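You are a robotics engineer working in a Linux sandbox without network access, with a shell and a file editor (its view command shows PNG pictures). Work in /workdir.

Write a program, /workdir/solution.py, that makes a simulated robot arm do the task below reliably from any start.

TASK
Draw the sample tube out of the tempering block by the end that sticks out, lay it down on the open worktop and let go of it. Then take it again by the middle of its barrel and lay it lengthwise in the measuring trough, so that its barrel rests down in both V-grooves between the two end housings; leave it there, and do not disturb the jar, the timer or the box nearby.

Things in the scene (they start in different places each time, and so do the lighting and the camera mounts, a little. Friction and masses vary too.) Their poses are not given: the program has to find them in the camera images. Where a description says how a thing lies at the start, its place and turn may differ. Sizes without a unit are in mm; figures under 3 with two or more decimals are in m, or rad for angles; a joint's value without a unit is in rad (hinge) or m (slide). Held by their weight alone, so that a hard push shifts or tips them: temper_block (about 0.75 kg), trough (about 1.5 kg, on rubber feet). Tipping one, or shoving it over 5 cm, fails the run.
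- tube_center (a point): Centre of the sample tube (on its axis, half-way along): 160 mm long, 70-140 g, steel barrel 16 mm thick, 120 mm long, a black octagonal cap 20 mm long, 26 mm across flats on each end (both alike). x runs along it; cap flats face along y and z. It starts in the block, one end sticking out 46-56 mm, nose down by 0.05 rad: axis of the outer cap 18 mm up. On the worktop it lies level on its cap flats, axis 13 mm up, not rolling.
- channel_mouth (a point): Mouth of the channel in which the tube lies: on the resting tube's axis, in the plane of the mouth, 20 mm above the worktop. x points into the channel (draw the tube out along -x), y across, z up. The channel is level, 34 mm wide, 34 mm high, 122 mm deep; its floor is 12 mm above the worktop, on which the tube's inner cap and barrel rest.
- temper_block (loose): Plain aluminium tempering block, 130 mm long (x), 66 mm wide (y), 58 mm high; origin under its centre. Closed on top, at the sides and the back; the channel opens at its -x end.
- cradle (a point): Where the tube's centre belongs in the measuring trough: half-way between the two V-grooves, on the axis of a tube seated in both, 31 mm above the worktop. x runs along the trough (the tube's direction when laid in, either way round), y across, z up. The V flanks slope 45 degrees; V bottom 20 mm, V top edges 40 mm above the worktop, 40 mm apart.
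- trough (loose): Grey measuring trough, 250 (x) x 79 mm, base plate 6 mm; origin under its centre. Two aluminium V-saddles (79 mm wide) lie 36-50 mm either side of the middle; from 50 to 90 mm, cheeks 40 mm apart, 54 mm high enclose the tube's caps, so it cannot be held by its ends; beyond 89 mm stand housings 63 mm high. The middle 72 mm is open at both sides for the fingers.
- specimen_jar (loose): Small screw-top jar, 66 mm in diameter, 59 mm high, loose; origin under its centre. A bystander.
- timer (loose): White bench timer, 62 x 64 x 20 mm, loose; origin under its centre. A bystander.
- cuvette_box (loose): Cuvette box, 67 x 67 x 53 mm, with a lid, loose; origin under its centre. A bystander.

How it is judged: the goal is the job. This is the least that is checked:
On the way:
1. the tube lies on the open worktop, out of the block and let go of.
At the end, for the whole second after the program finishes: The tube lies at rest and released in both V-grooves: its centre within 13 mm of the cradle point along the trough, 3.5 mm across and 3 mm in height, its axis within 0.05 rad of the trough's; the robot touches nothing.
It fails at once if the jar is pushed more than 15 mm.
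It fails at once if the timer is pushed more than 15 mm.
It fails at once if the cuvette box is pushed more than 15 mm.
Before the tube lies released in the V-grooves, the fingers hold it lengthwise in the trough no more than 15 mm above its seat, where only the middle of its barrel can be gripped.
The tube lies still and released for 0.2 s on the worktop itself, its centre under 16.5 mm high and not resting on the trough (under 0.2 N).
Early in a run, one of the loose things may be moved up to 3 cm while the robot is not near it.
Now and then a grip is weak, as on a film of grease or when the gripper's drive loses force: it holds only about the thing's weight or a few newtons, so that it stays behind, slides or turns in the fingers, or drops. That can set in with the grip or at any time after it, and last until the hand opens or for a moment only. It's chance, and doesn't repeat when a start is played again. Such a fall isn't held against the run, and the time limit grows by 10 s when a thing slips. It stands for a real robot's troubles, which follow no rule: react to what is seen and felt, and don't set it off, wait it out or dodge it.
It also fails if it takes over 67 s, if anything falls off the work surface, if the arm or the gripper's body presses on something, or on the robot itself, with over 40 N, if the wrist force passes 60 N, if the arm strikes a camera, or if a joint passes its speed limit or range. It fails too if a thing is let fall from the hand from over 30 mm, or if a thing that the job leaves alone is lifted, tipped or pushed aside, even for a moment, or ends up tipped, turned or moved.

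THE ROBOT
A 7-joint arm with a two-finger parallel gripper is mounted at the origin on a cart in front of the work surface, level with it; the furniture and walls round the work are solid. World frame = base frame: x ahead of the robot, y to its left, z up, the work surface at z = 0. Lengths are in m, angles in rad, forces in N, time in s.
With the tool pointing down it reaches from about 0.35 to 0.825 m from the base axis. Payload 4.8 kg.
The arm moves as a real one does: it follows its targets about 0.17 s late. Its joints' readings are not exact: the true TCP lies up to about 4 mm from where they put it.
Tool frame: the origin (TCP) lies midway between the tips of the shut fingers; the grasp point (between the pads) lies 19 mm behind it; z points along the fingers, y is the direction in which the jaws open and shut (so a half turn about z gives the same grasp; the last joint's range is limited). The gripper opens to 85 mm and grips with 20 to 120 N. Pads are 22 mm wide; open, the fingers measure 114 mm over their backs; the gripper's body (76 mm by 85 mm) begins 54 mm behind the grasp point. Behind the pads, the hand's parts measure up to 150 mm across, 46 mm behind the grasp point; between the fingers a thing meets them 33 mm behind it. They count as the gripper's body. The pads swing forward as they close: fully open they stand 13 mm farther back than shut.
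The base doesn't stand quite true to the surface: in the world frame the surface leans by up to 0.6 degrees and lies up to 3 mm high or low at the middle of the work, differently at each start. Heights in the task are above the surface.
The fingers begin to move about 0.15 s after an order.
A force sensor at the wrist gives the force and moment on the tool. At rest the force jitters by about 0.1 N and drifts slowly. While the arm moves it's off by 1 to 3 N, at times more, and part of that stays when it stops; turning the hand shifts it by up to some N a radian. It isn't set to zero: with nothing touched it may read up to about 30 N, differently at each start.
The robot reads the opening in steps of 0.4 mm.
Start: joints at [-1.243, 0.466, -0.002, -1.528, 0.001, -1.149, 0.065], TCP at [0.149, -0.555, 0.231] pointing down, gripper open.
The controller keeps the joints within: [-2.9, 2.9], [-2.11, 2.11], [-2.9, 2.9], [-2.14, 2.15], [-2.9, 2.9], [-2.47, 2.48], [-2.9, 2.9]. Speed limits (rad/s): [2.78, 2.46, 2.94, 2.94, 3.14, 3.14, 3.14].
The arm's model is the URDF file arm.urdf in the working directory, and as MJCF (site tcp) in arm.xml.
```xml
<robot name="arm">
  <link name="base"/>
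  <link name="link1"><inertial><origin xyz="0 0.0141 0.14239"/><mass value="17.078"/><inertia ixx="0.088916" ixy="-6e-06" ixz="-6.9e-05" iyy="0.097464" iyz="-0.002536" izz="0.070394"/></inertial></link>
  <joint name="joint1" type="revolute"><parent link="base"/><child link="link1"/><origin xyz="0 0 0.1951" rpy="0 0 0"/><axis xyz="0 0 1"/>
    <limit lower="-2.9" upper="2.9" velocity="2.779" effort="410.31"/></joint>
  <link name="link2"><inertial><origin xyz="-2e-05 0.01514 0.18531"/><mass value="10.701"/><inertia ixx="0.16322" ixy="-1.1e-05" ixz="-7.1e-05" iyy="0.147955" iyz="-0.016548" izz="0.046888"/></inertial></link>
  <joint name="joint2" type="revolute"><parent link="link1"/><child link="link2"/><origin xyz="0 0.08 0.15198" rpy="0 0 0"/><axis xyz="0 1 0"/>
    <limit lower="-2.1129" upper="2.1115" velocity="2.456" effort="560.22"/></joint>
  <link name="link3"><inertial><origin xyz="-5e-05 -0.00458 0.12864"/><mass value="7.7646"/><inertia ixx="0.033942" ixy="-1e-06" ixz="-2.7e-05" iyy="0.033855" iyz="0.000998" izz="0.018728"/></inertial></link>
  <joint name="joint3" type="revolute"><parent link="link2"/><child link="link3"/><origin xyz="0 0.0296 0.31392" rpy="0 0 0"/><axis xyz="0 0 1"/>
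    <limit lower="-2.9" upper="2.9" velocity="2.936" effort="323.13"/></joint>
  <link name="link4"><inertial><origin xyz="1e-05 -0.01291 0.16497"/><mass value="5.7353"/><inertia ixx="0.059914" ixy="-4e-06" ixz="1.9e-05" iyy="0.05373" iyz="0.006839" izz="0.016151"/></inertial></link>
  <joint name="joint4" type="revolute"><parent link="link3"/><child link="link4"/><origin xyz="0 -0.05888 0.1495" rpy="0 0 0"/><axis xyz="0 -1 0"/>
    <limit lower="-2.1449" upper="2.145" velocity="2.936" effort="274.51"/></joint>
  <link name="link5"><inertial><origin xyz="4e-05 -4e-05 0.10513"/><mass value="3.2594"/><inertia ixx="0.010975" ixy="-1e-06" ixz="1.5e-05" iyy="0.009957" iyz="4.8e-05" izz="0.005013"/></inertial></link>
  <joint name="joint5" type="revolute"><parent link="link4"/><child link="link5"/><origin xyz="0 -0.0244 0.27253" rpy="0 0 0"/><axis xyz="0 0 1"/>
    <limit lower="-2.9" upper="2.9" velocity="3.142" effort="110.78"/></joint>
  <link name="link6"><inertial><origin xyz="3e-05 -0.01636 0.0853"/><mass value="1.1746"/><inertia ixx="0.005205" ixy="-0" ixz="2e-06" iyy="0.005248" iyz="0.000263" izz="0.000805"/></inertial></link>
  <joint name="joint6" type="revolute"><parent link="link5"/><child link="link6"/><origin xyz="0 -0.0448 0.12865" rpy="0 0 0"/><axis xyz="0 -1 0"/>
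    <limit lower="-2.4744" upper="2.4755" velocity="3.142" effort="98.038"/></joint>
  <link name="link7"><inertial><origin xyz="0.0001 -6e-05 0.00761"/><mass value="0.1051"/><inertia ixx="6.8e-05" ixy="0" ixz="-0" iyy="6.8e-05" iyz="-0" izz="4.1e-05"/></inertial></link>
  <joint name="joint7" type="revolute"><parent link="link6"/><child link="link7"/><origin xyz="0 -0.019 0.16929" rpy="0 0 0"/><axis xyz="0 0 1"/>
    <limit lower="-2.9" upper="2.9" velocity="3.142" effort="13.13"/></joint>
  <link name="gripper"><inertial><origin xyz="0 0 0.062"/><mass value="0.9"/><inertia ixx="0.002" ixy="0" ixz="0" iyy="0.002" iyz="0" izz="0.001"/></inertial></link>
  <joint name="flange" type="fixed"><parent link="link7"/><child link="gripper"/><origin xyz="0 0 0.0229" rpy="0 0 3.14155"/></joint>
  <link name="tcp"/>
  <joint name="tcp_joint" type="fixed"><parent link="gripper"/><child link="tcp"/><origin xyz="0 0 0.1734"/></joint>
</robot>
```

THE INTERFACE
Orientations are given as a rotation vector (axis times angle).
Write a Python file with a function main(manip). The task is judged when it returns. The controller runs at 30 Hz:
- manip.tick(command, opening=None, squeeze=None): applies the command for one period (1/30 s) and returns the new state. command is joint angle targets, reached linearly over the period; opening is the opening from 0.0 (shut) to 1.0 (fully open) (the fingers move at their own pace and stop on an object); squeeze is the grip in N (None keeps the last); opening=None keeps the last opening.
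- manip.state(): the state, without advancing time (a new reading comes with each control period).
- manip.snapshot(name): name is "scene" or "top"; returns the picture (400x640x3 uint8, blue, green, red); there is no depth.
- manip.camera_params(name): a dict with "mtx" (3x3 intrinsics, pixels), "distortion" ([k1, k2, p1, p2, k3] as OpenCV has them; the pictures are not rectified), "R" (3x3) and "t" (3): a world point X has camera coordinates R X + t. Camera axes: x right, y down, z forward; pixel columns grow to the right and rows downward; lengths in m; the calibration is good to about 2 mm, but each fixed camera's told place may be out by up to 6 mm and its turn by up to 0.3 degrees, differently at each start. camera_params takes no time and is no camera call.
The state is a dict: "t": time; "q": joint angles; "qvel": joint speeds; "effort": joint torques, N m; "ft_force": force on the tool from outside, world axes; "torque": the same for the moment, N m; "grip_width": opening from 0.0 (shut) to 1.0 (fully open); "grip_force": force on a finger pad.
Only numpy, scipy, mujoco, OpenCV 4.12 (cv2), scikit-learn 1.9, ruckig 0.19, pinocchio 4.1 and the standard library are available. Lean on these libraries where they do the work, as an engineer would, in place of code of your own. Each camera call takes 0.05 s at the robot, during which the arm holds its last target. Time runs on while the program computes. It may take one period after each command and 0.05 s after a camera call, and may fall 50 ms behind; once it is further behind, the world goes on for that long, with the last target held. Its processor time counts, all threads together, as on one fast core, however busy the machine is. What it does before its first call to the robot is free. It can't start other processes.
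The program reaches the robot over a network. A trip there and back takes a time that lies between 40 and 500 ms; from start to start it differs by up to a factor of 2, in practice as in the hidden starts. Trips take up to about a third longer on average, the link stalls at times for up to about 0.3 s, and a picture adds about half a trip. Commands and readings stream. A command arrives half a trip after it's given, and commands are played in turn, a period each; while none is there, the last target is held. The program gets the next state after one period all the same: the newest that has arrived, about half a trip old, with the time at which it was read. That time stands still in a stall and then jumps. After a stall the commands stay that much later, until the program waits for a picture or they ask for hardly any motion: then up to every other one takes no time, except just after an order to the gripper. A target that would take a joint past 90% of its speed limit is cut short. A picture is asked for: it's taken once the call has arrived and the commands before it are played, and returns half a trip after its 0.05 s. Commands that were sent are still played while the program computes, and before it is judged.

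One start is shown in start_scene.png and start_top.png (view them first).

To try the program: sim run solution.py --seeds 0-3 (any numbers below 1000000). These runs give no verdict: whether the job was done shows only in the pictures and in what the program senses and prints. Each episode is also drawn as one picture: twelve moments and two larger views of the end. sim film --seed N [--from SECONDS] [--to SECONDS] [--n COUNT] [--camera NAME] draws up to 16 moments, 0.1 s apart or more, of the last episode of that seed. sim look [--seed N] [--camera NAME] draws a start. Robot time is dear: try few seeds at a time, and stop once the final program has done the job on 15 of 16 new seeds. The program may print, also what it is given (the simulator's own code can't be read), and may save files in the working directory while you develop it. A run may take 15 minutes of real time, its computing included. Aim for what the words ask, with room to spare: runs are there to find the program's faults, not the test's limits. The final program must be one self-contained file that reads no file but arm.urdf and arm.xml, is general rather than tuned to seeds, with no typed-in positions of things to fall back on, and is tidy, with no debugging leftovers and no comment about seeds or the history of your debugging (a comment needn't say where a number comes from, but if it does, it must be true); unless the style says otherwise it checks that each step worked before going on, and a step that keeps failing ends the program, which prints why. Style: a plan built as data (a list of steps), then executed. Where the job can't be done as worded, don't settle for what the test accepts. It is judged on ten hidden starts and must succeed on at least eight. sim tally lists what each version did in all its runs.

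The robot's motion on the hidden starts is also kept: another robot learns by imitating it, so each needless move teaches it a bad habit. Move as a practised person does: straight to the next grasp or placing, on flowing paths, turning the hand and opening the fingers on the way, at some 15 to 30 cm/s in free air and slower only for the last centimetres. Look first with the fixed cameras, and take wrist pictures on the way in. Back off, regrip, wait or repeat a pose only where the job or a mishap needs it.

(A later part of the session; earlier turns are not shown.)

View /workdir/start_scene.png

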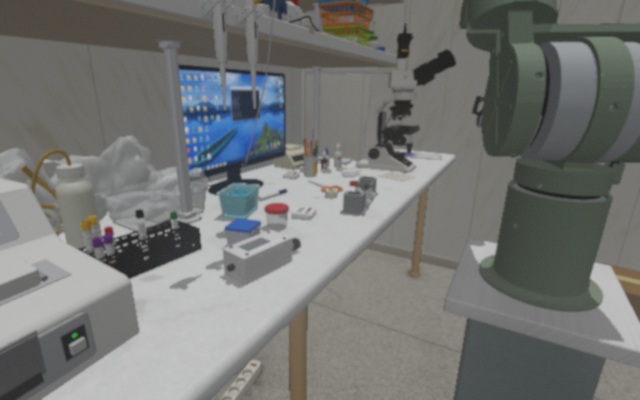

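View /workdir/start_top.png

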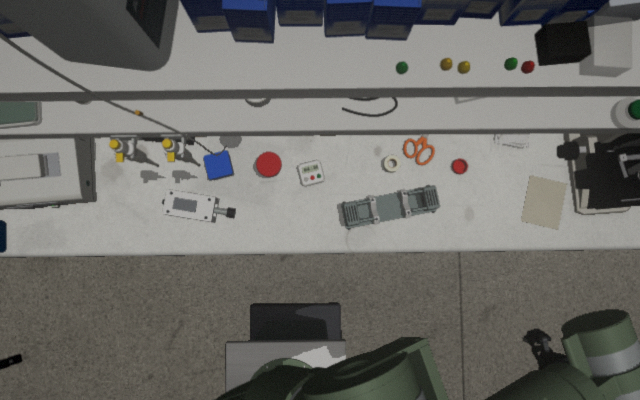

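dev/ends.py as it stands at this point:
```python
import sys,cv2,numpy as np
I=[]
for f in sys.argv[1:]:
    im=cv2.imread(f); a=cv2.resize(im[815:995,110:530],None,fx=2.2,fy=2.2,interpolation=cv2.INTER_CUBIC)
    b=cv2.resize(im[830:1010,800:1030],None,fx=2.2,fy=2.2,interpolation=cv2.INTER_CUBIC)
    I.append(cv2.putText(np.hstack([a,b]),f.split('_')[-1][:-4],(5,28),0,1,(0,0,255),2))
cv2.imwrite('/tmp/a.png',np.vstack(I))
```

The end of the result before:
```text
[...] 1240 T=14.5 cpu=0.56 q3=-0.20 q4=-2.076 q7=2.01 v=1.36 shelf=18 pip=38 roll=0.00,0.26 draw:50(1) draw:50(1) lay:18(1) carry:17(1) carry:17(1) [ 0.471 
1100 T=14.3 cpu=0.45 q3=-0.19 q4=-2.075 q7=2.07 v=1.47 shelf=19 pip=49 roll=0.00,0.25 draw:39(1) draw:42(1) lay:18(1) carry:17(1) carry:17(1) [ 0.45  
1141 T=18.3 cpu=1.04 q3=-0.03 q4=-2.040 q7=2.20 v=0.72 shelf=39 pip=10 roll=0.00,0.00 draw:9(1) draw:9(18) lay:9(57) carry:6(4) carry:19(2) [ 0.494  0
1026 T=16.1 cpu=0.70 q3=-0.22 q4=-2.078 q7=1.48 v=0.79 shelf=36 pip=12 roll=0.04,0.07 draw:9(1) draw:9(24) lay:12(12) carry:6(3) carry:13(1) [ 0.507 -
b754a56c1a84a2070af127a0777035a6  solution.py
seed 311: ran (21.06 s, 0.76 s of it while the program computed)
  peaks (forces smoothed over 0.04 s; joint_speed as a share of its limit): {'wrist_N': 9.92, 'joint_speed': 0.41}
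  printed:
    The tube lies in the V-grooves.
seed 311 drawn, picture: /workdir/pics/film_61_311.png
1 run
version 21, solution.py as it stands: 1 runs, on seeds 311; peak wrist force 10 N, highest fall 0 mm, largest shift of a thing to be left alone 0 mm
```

```bash
cd /workdir && sim run solution.py --seeds 400-405 | grep -v "drawn\|printed"; python dev/ends.py $(ls pics/film_*_40[0-5].png | sort -t_ -k3); sim tally | tail -1
```

View /tmp/a.png

```text
seed 400: ran (18.33 s, 0.42 s of it while the program computed)
  peaks (forces smoothed over 0.04 s; joint_speed as a share of its limit): {'wrist_N': 6.88, 'joint_speed': 0.41}
    The tube lies in the V-grooves.
seed 401: ran (22.02 s, 1.09 s of it while the program computed)
  peaks (forces smoothed over 0.04 s; joint_speed as a share of its limit): {'wrist_N': 6.5, 'joint_speed': 0.3}
    The tube lies in the V-grooves.
seed 402: ran (19.37 s, 0.34 s of it while the program computed)
  peaks (forces smoothed over 0.04 s; joint_speed as a share of its limit): {'wrist_N': 5.66, 'joint_speed': 0.42}
    The tube lies in the V-grooves.
seed 403: ran (18.38 s, 0.39 s of it while the program computed)
  peaks (forces smoothed over 0.04 s; joint_speed as a share of its limit): {'wrist_N': 10.63, 'joint_speed': 0.4}
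    The tube lies in the V-grooves.
seed 404: ran (18.78 s, 0.45 s of it while the program computed)
  peaks (forces smoothed over 0.04 s; joint_speed as a share of its limit): {'wrist_N': 30.75, 'joint_speed': 0.32}
    The tube lies in the V-grooves.
seed 405: ran (18.32 s, 0.38 s of it while the program computed)
  peaks (forces smoothed over 0.04 s; joint_speed as a share of its limit): {'wrist_N': 7.07, 'joint_speed': 0.35}
    The tube lies in the V-grooves.
6 run
version 21, solution.py as it stands: 7 runs, on seeds 311,400-405; peak wrist force 31 N, highest fall 0 mm, largest shift of a thing to be left alone 0 mm
```

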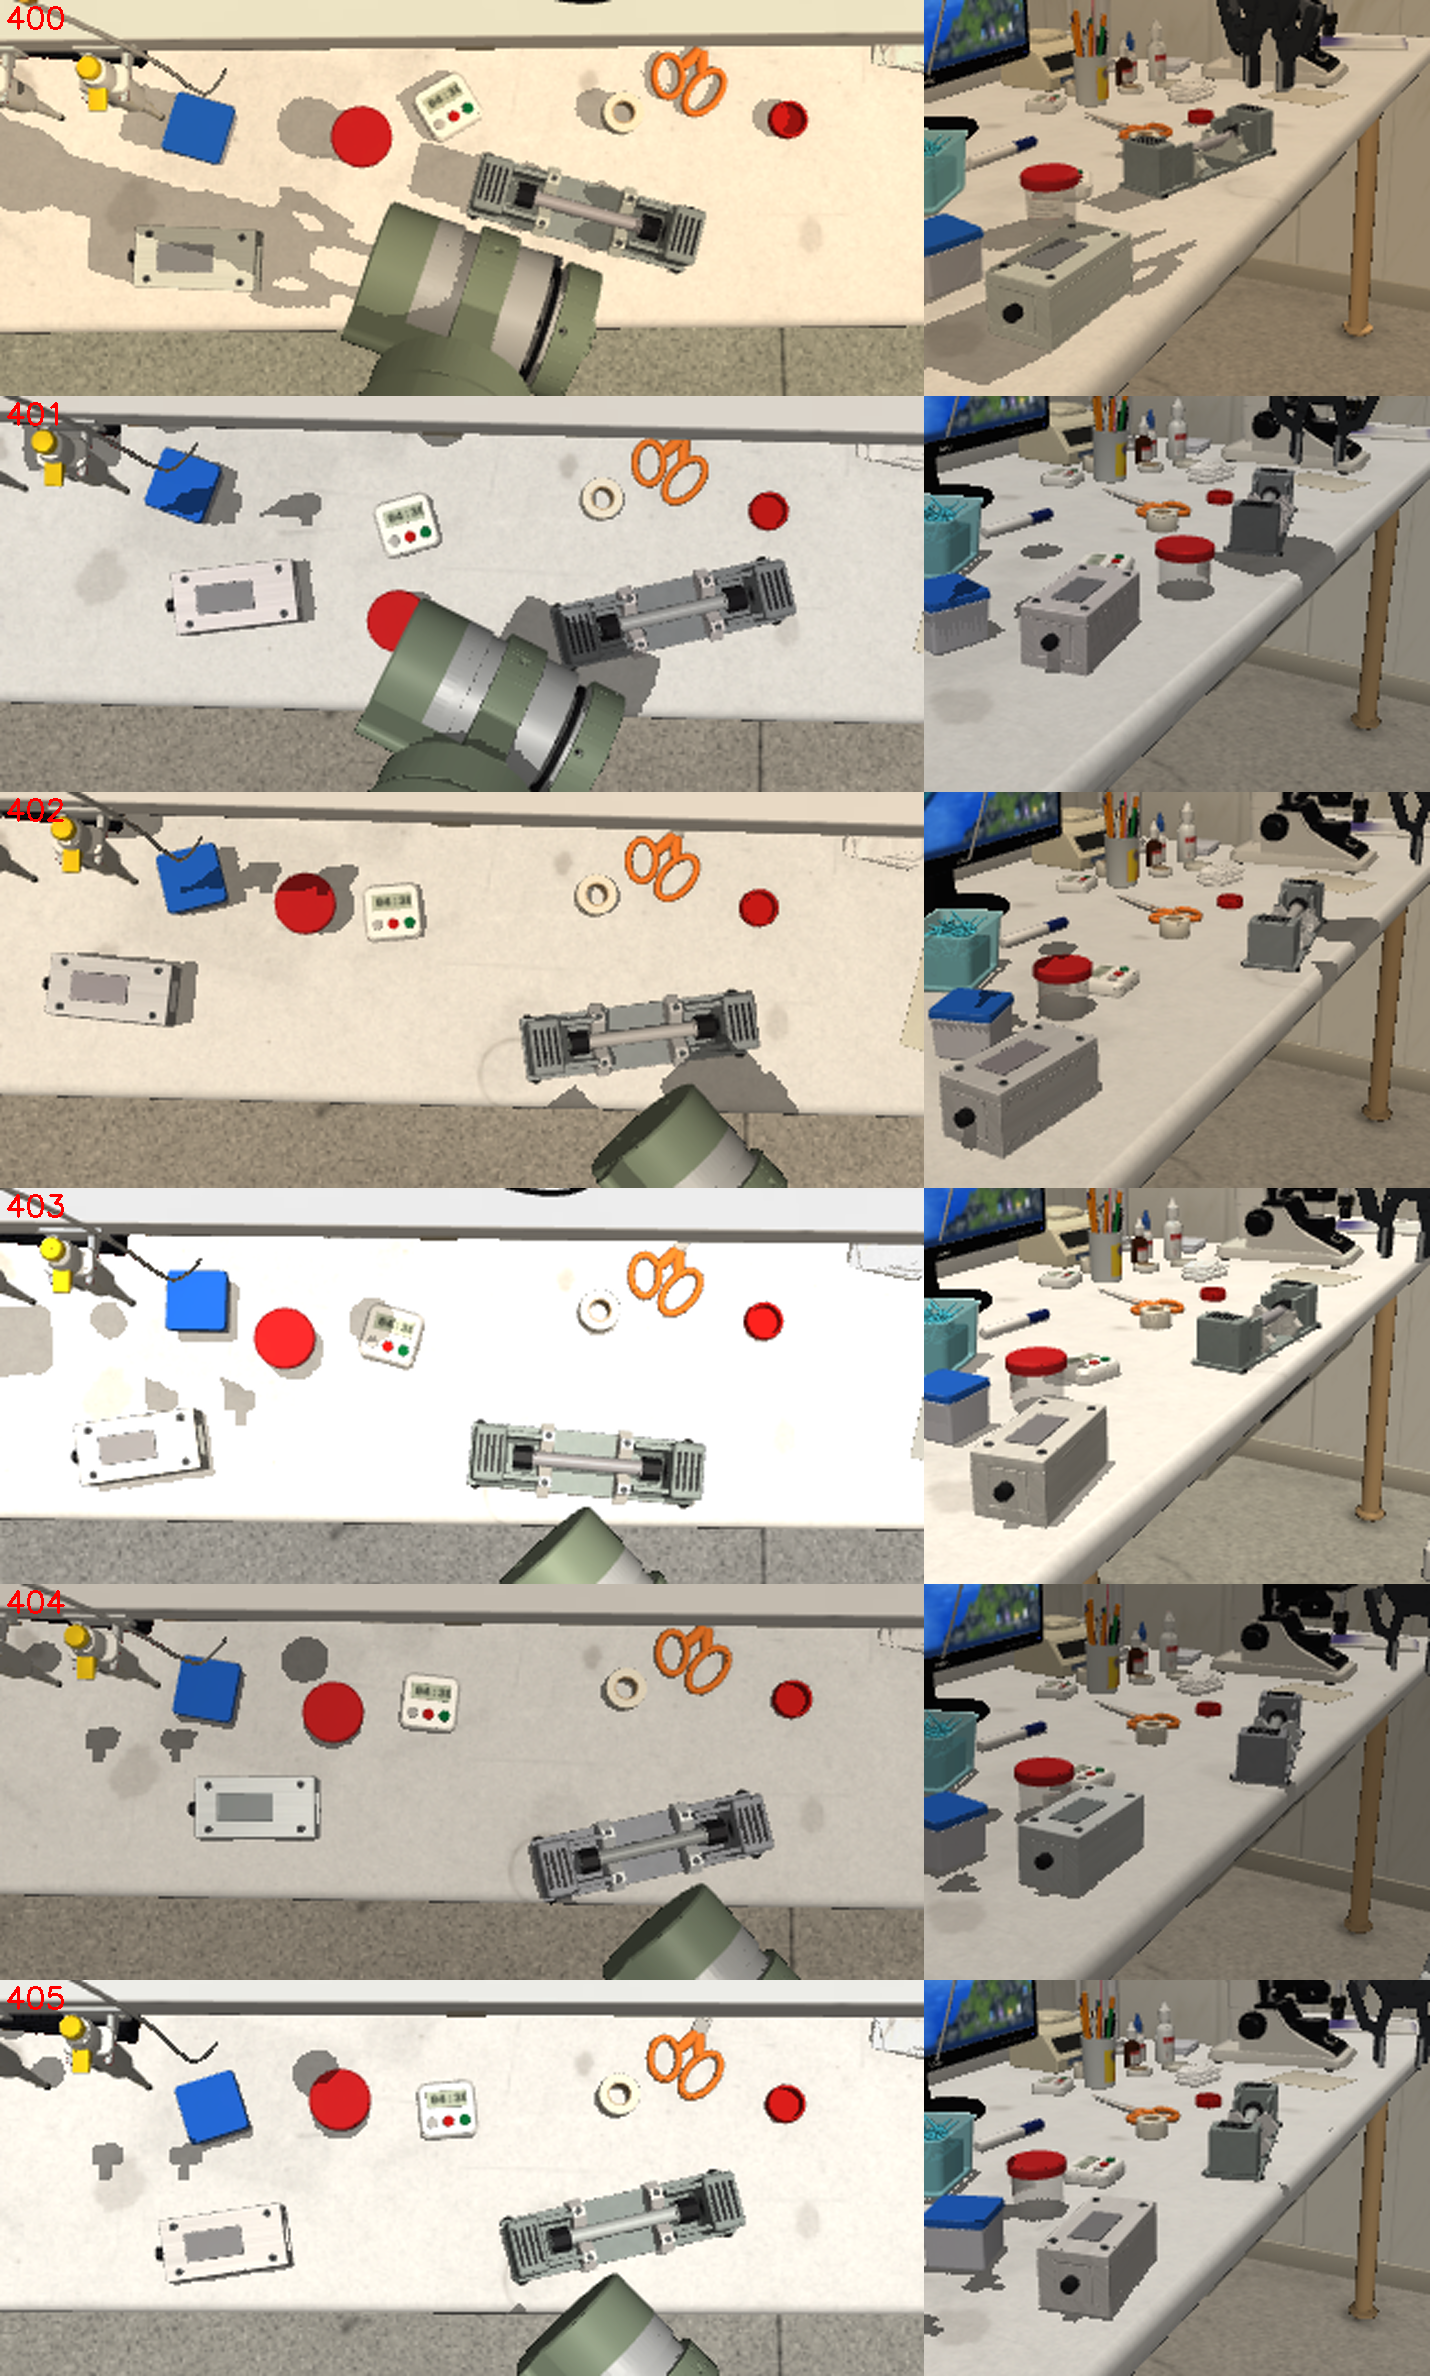

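```bash
cd /workdir && sim run solution.py --seeds 406-410 | grep -v "drawn\|printed"; python dev/ends.py $(ls pics/film_*_40[6-9].png pics/film_*_410.png | sort -t_ -k3); sim tally | tail -1
```

View /tmp/a.png

```text
seed 406: ran (18.67 s, 0.43 s of it while the program computed)
  peaks (forces smoothed over 0.04 s; joint_speed as a share of its limit): {'wrist_N': 10.07, 'joint_speed': 0.34}
    The tube lies in the V-grooves.
seed 407: ran (17.51 s, 0.48 s of it while the program computed)
  peaks (forces smoothed over 0.04 s; joint_speed as a share of its limit): {'wrist_N': 8.9, 'joint_speed': 0.39}
    The tube lies in the V-grooves.
seed 408: ran (18.5 s, 0.47 s of it while the program computed)
  peaks (forces smoothed over 0.04 s; joint_speed as a share of its limit): {'wrist_N': 11.75, 'joint_speed': 0.43}
    The tube lies in the V-grooves.
seed 409: ran (20.98 s, 0.58 s of it while the program computed)
  peaks (forces smoothed over 0.04 s; joint_speed as a share of its limit): {'wrist_N': 5.61, 'joint_speed': 0.4}
    The tube lies in the V-grooves.
seed 410: ran (19.31 s, 0.5 s of it while the program computed)
  peaks (forces smoothed over 0.04 s; joint_speed as a share of its limit): {'wrist_N': 7.12, 'joint_speed': 0.42}
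    The tube lies in the V-grooves.
5 run
version 21, solution.py as it stands: 12 runs, on seeds 311,400-410; peak wrist force 31 N, highest fall 0 mm, largest shift of a thing to be left alone 0 mm
```

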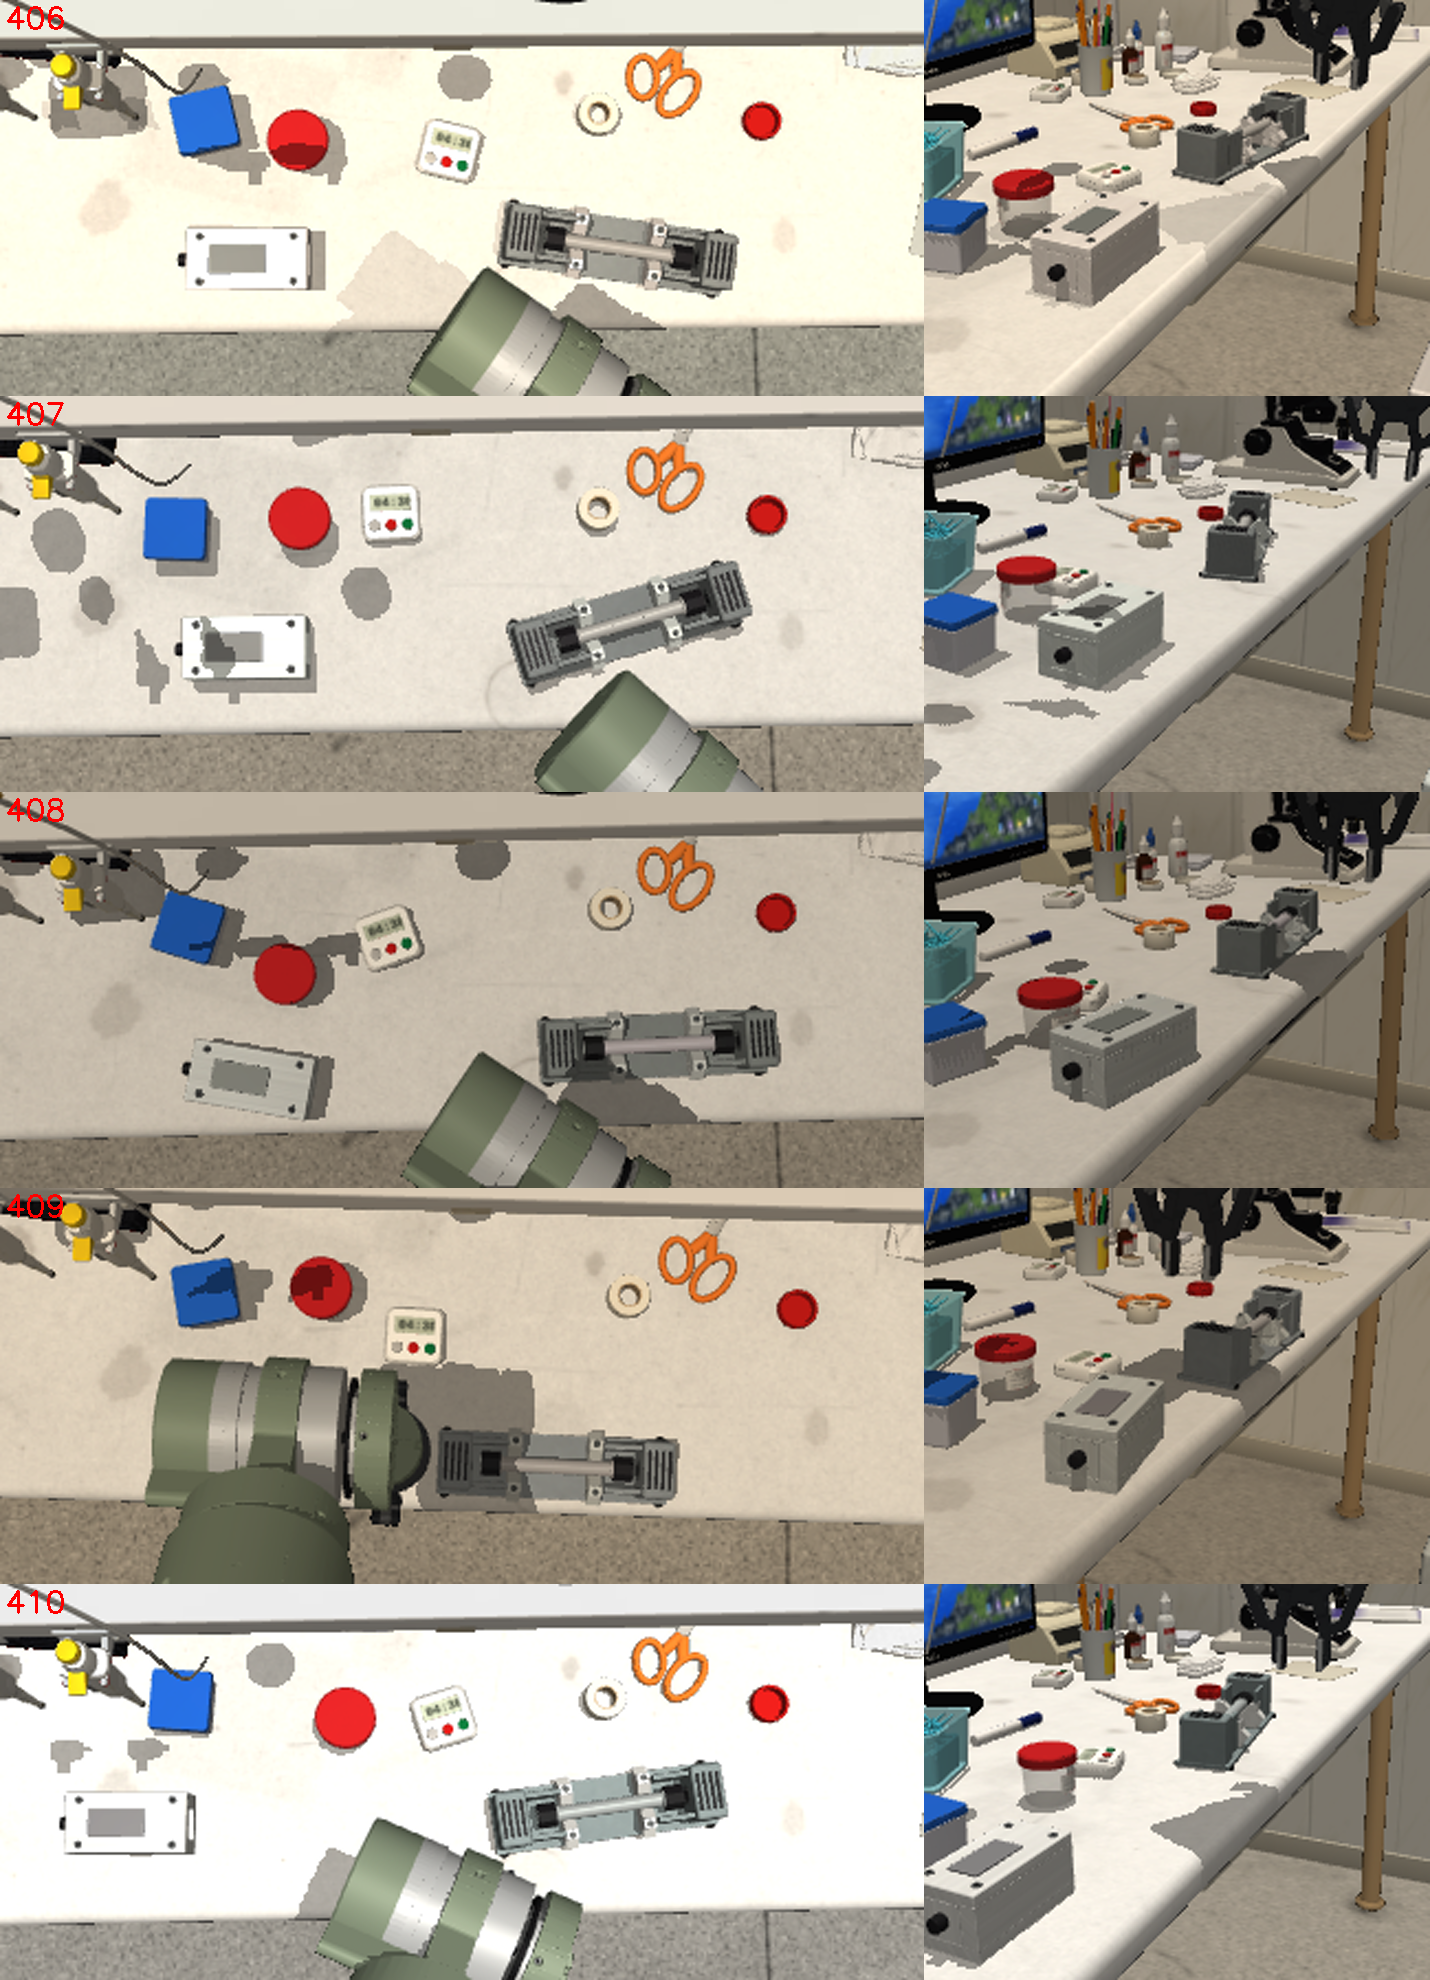

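```bash
cd /workdir && sim run solution.py --seeds 411-415 | grep -v "drawn\|printed"; python dev/ends.py $(ls pics/film_*_41[1-5].png | sort -t_ -k3); sim tally | tail -1; md5sum solution.py; grep -n "seed\|dev/\|open(\"" solution.py; wc -l solution.py
```

View /tmp/a.png

```text
seed 411: ran (18.63 s, 0.38 s of it while the program computed)
  peaks (forces smoothed over 0.04 s; joint_speed as a share of its limit): {'wrist_N': 6.04, 'joint_speed': 0.45}
    The tube lies in the V-grooves.
seed 412: ran (18.74 s, 0.26 s of it while the program computed)
  peaks (forces smoothed over 0.04 s; joint_speed as a share of its limit): {'wrist_N': 19.84, 'joint_speed': 0.46}
    The tube lies in the V-grooves.
seed 413: ran (19.08 s, 0.59 s of it while the program computed)
  peaks (forces smoothed over 0.04 s; joint_speed as a share of its limit): {'wrist_N': 8.27, 'joint_speed': 0.44}
    The tube lies in the V-grooves.
seed 414: ran (18.46 s, 0.5 s of it while the program computed)
  peaks (forces smoothed over 0.04 s; joint_speed as a share of its limit): {'wrist_N': 34.56, 'joint_speed': 0.45}
    The tube lies in the V-grooves.
seed 415: ran (18.81 s, 0.37 s of it while the program computed)
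  peaks (forces smoothed over 0.04 s; joint_speed as a share of its limit): {'wrist_N': 9.25, 'joint_speed': 0.45}
    The tube lies in the V-grooves.
5 run
version 21, solution.py as it stands: 17 runs, on seeds 311,400-415; peak wrist force 35 N, highest fall 1 mm, largest shift of a thing to be left alone 0 mm
b754a56c1a84a2070af127a0777035a6  solution.py
1237 solution.py
```

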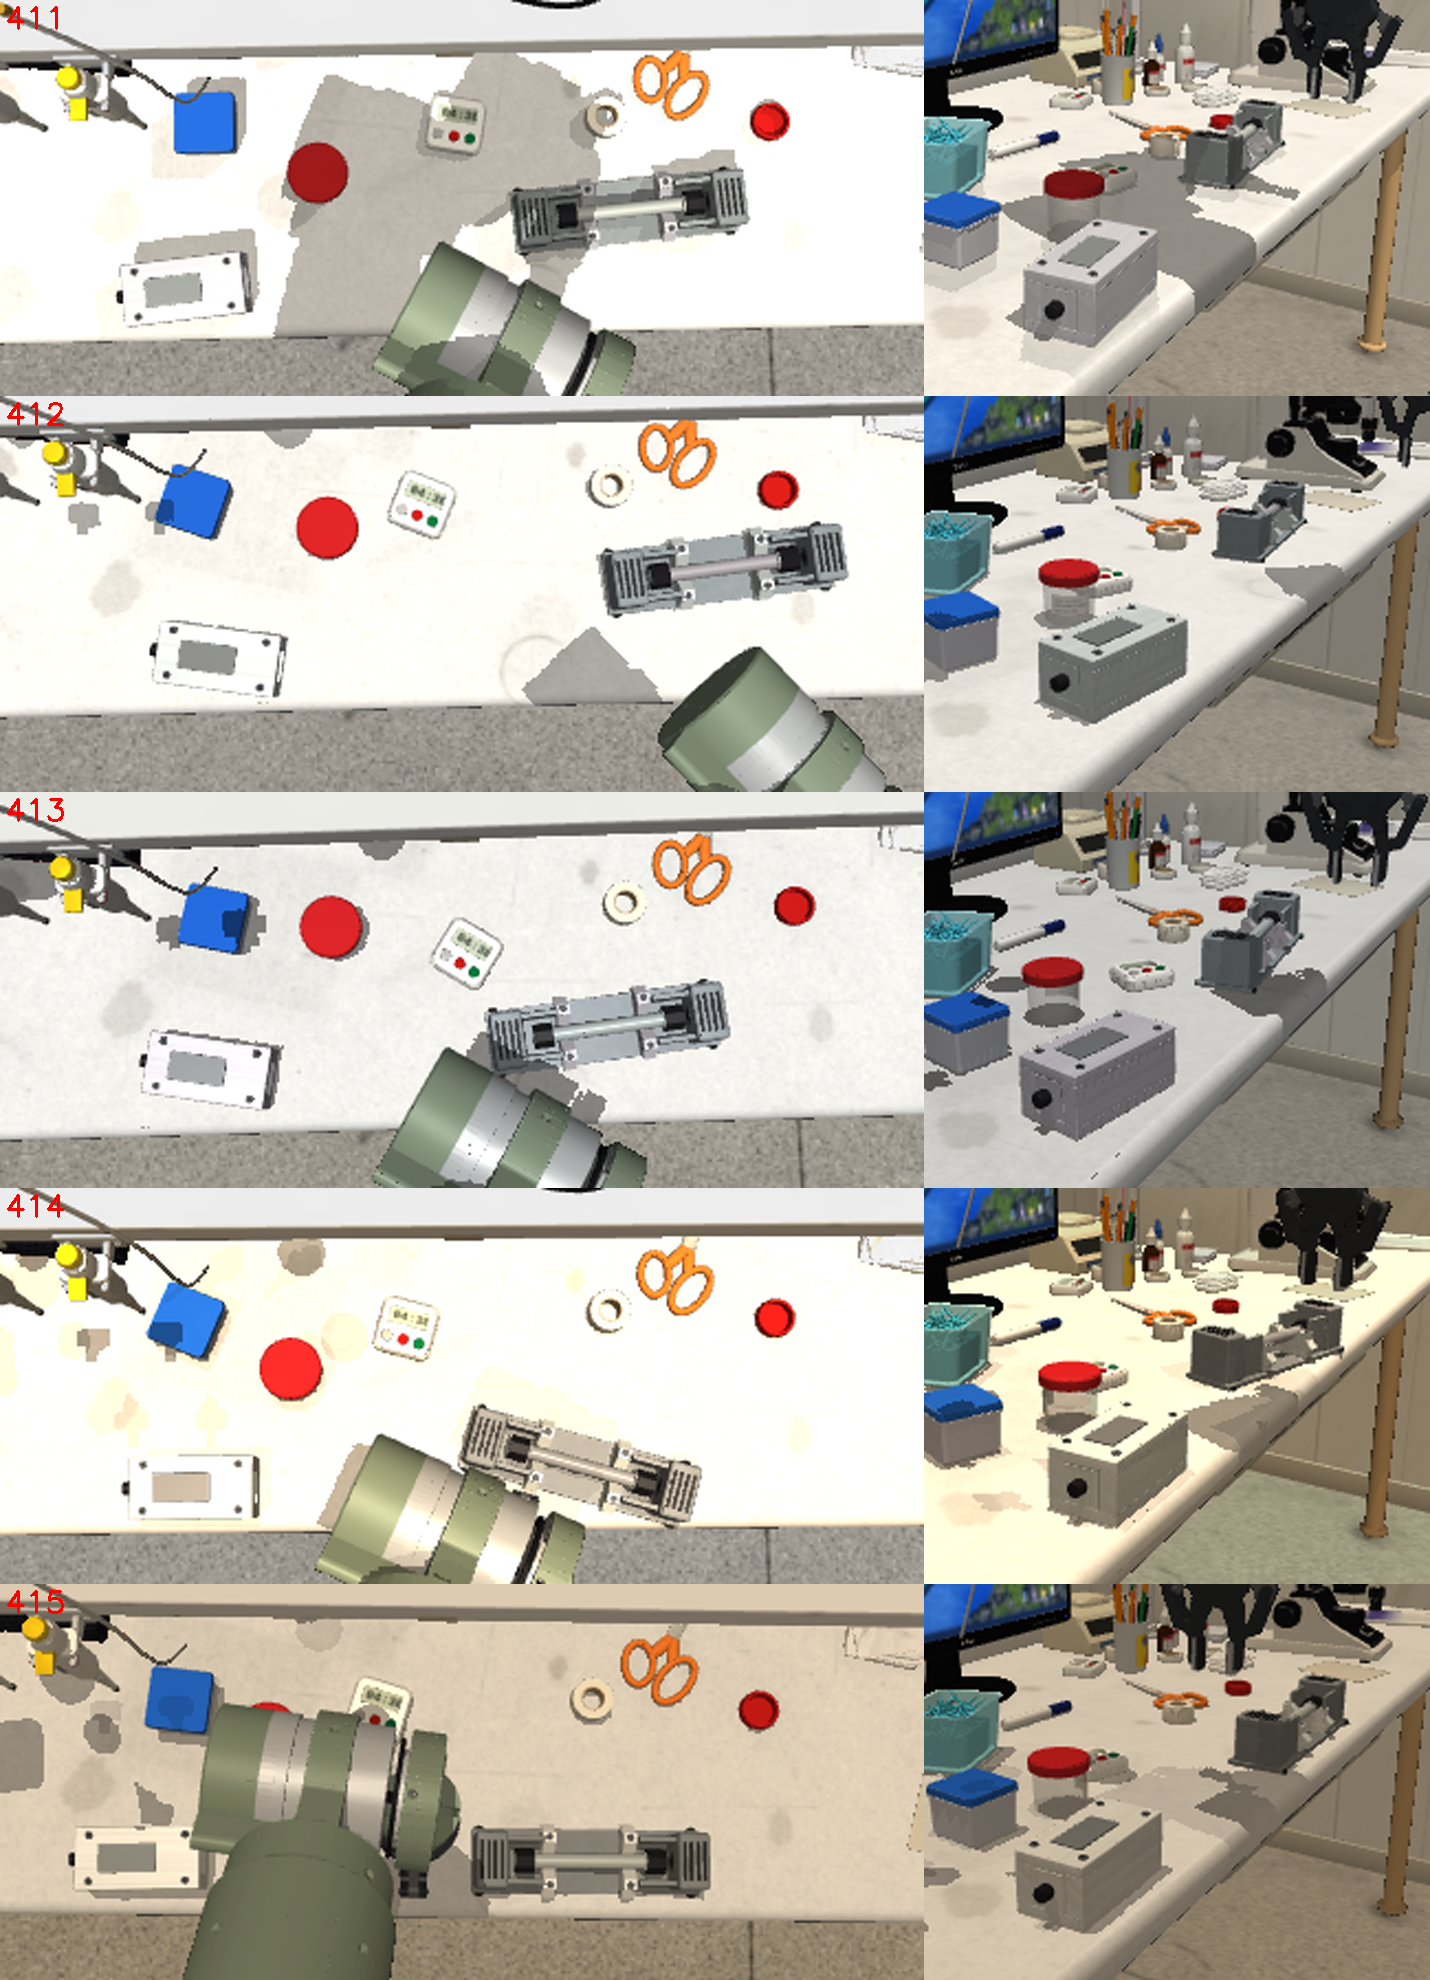

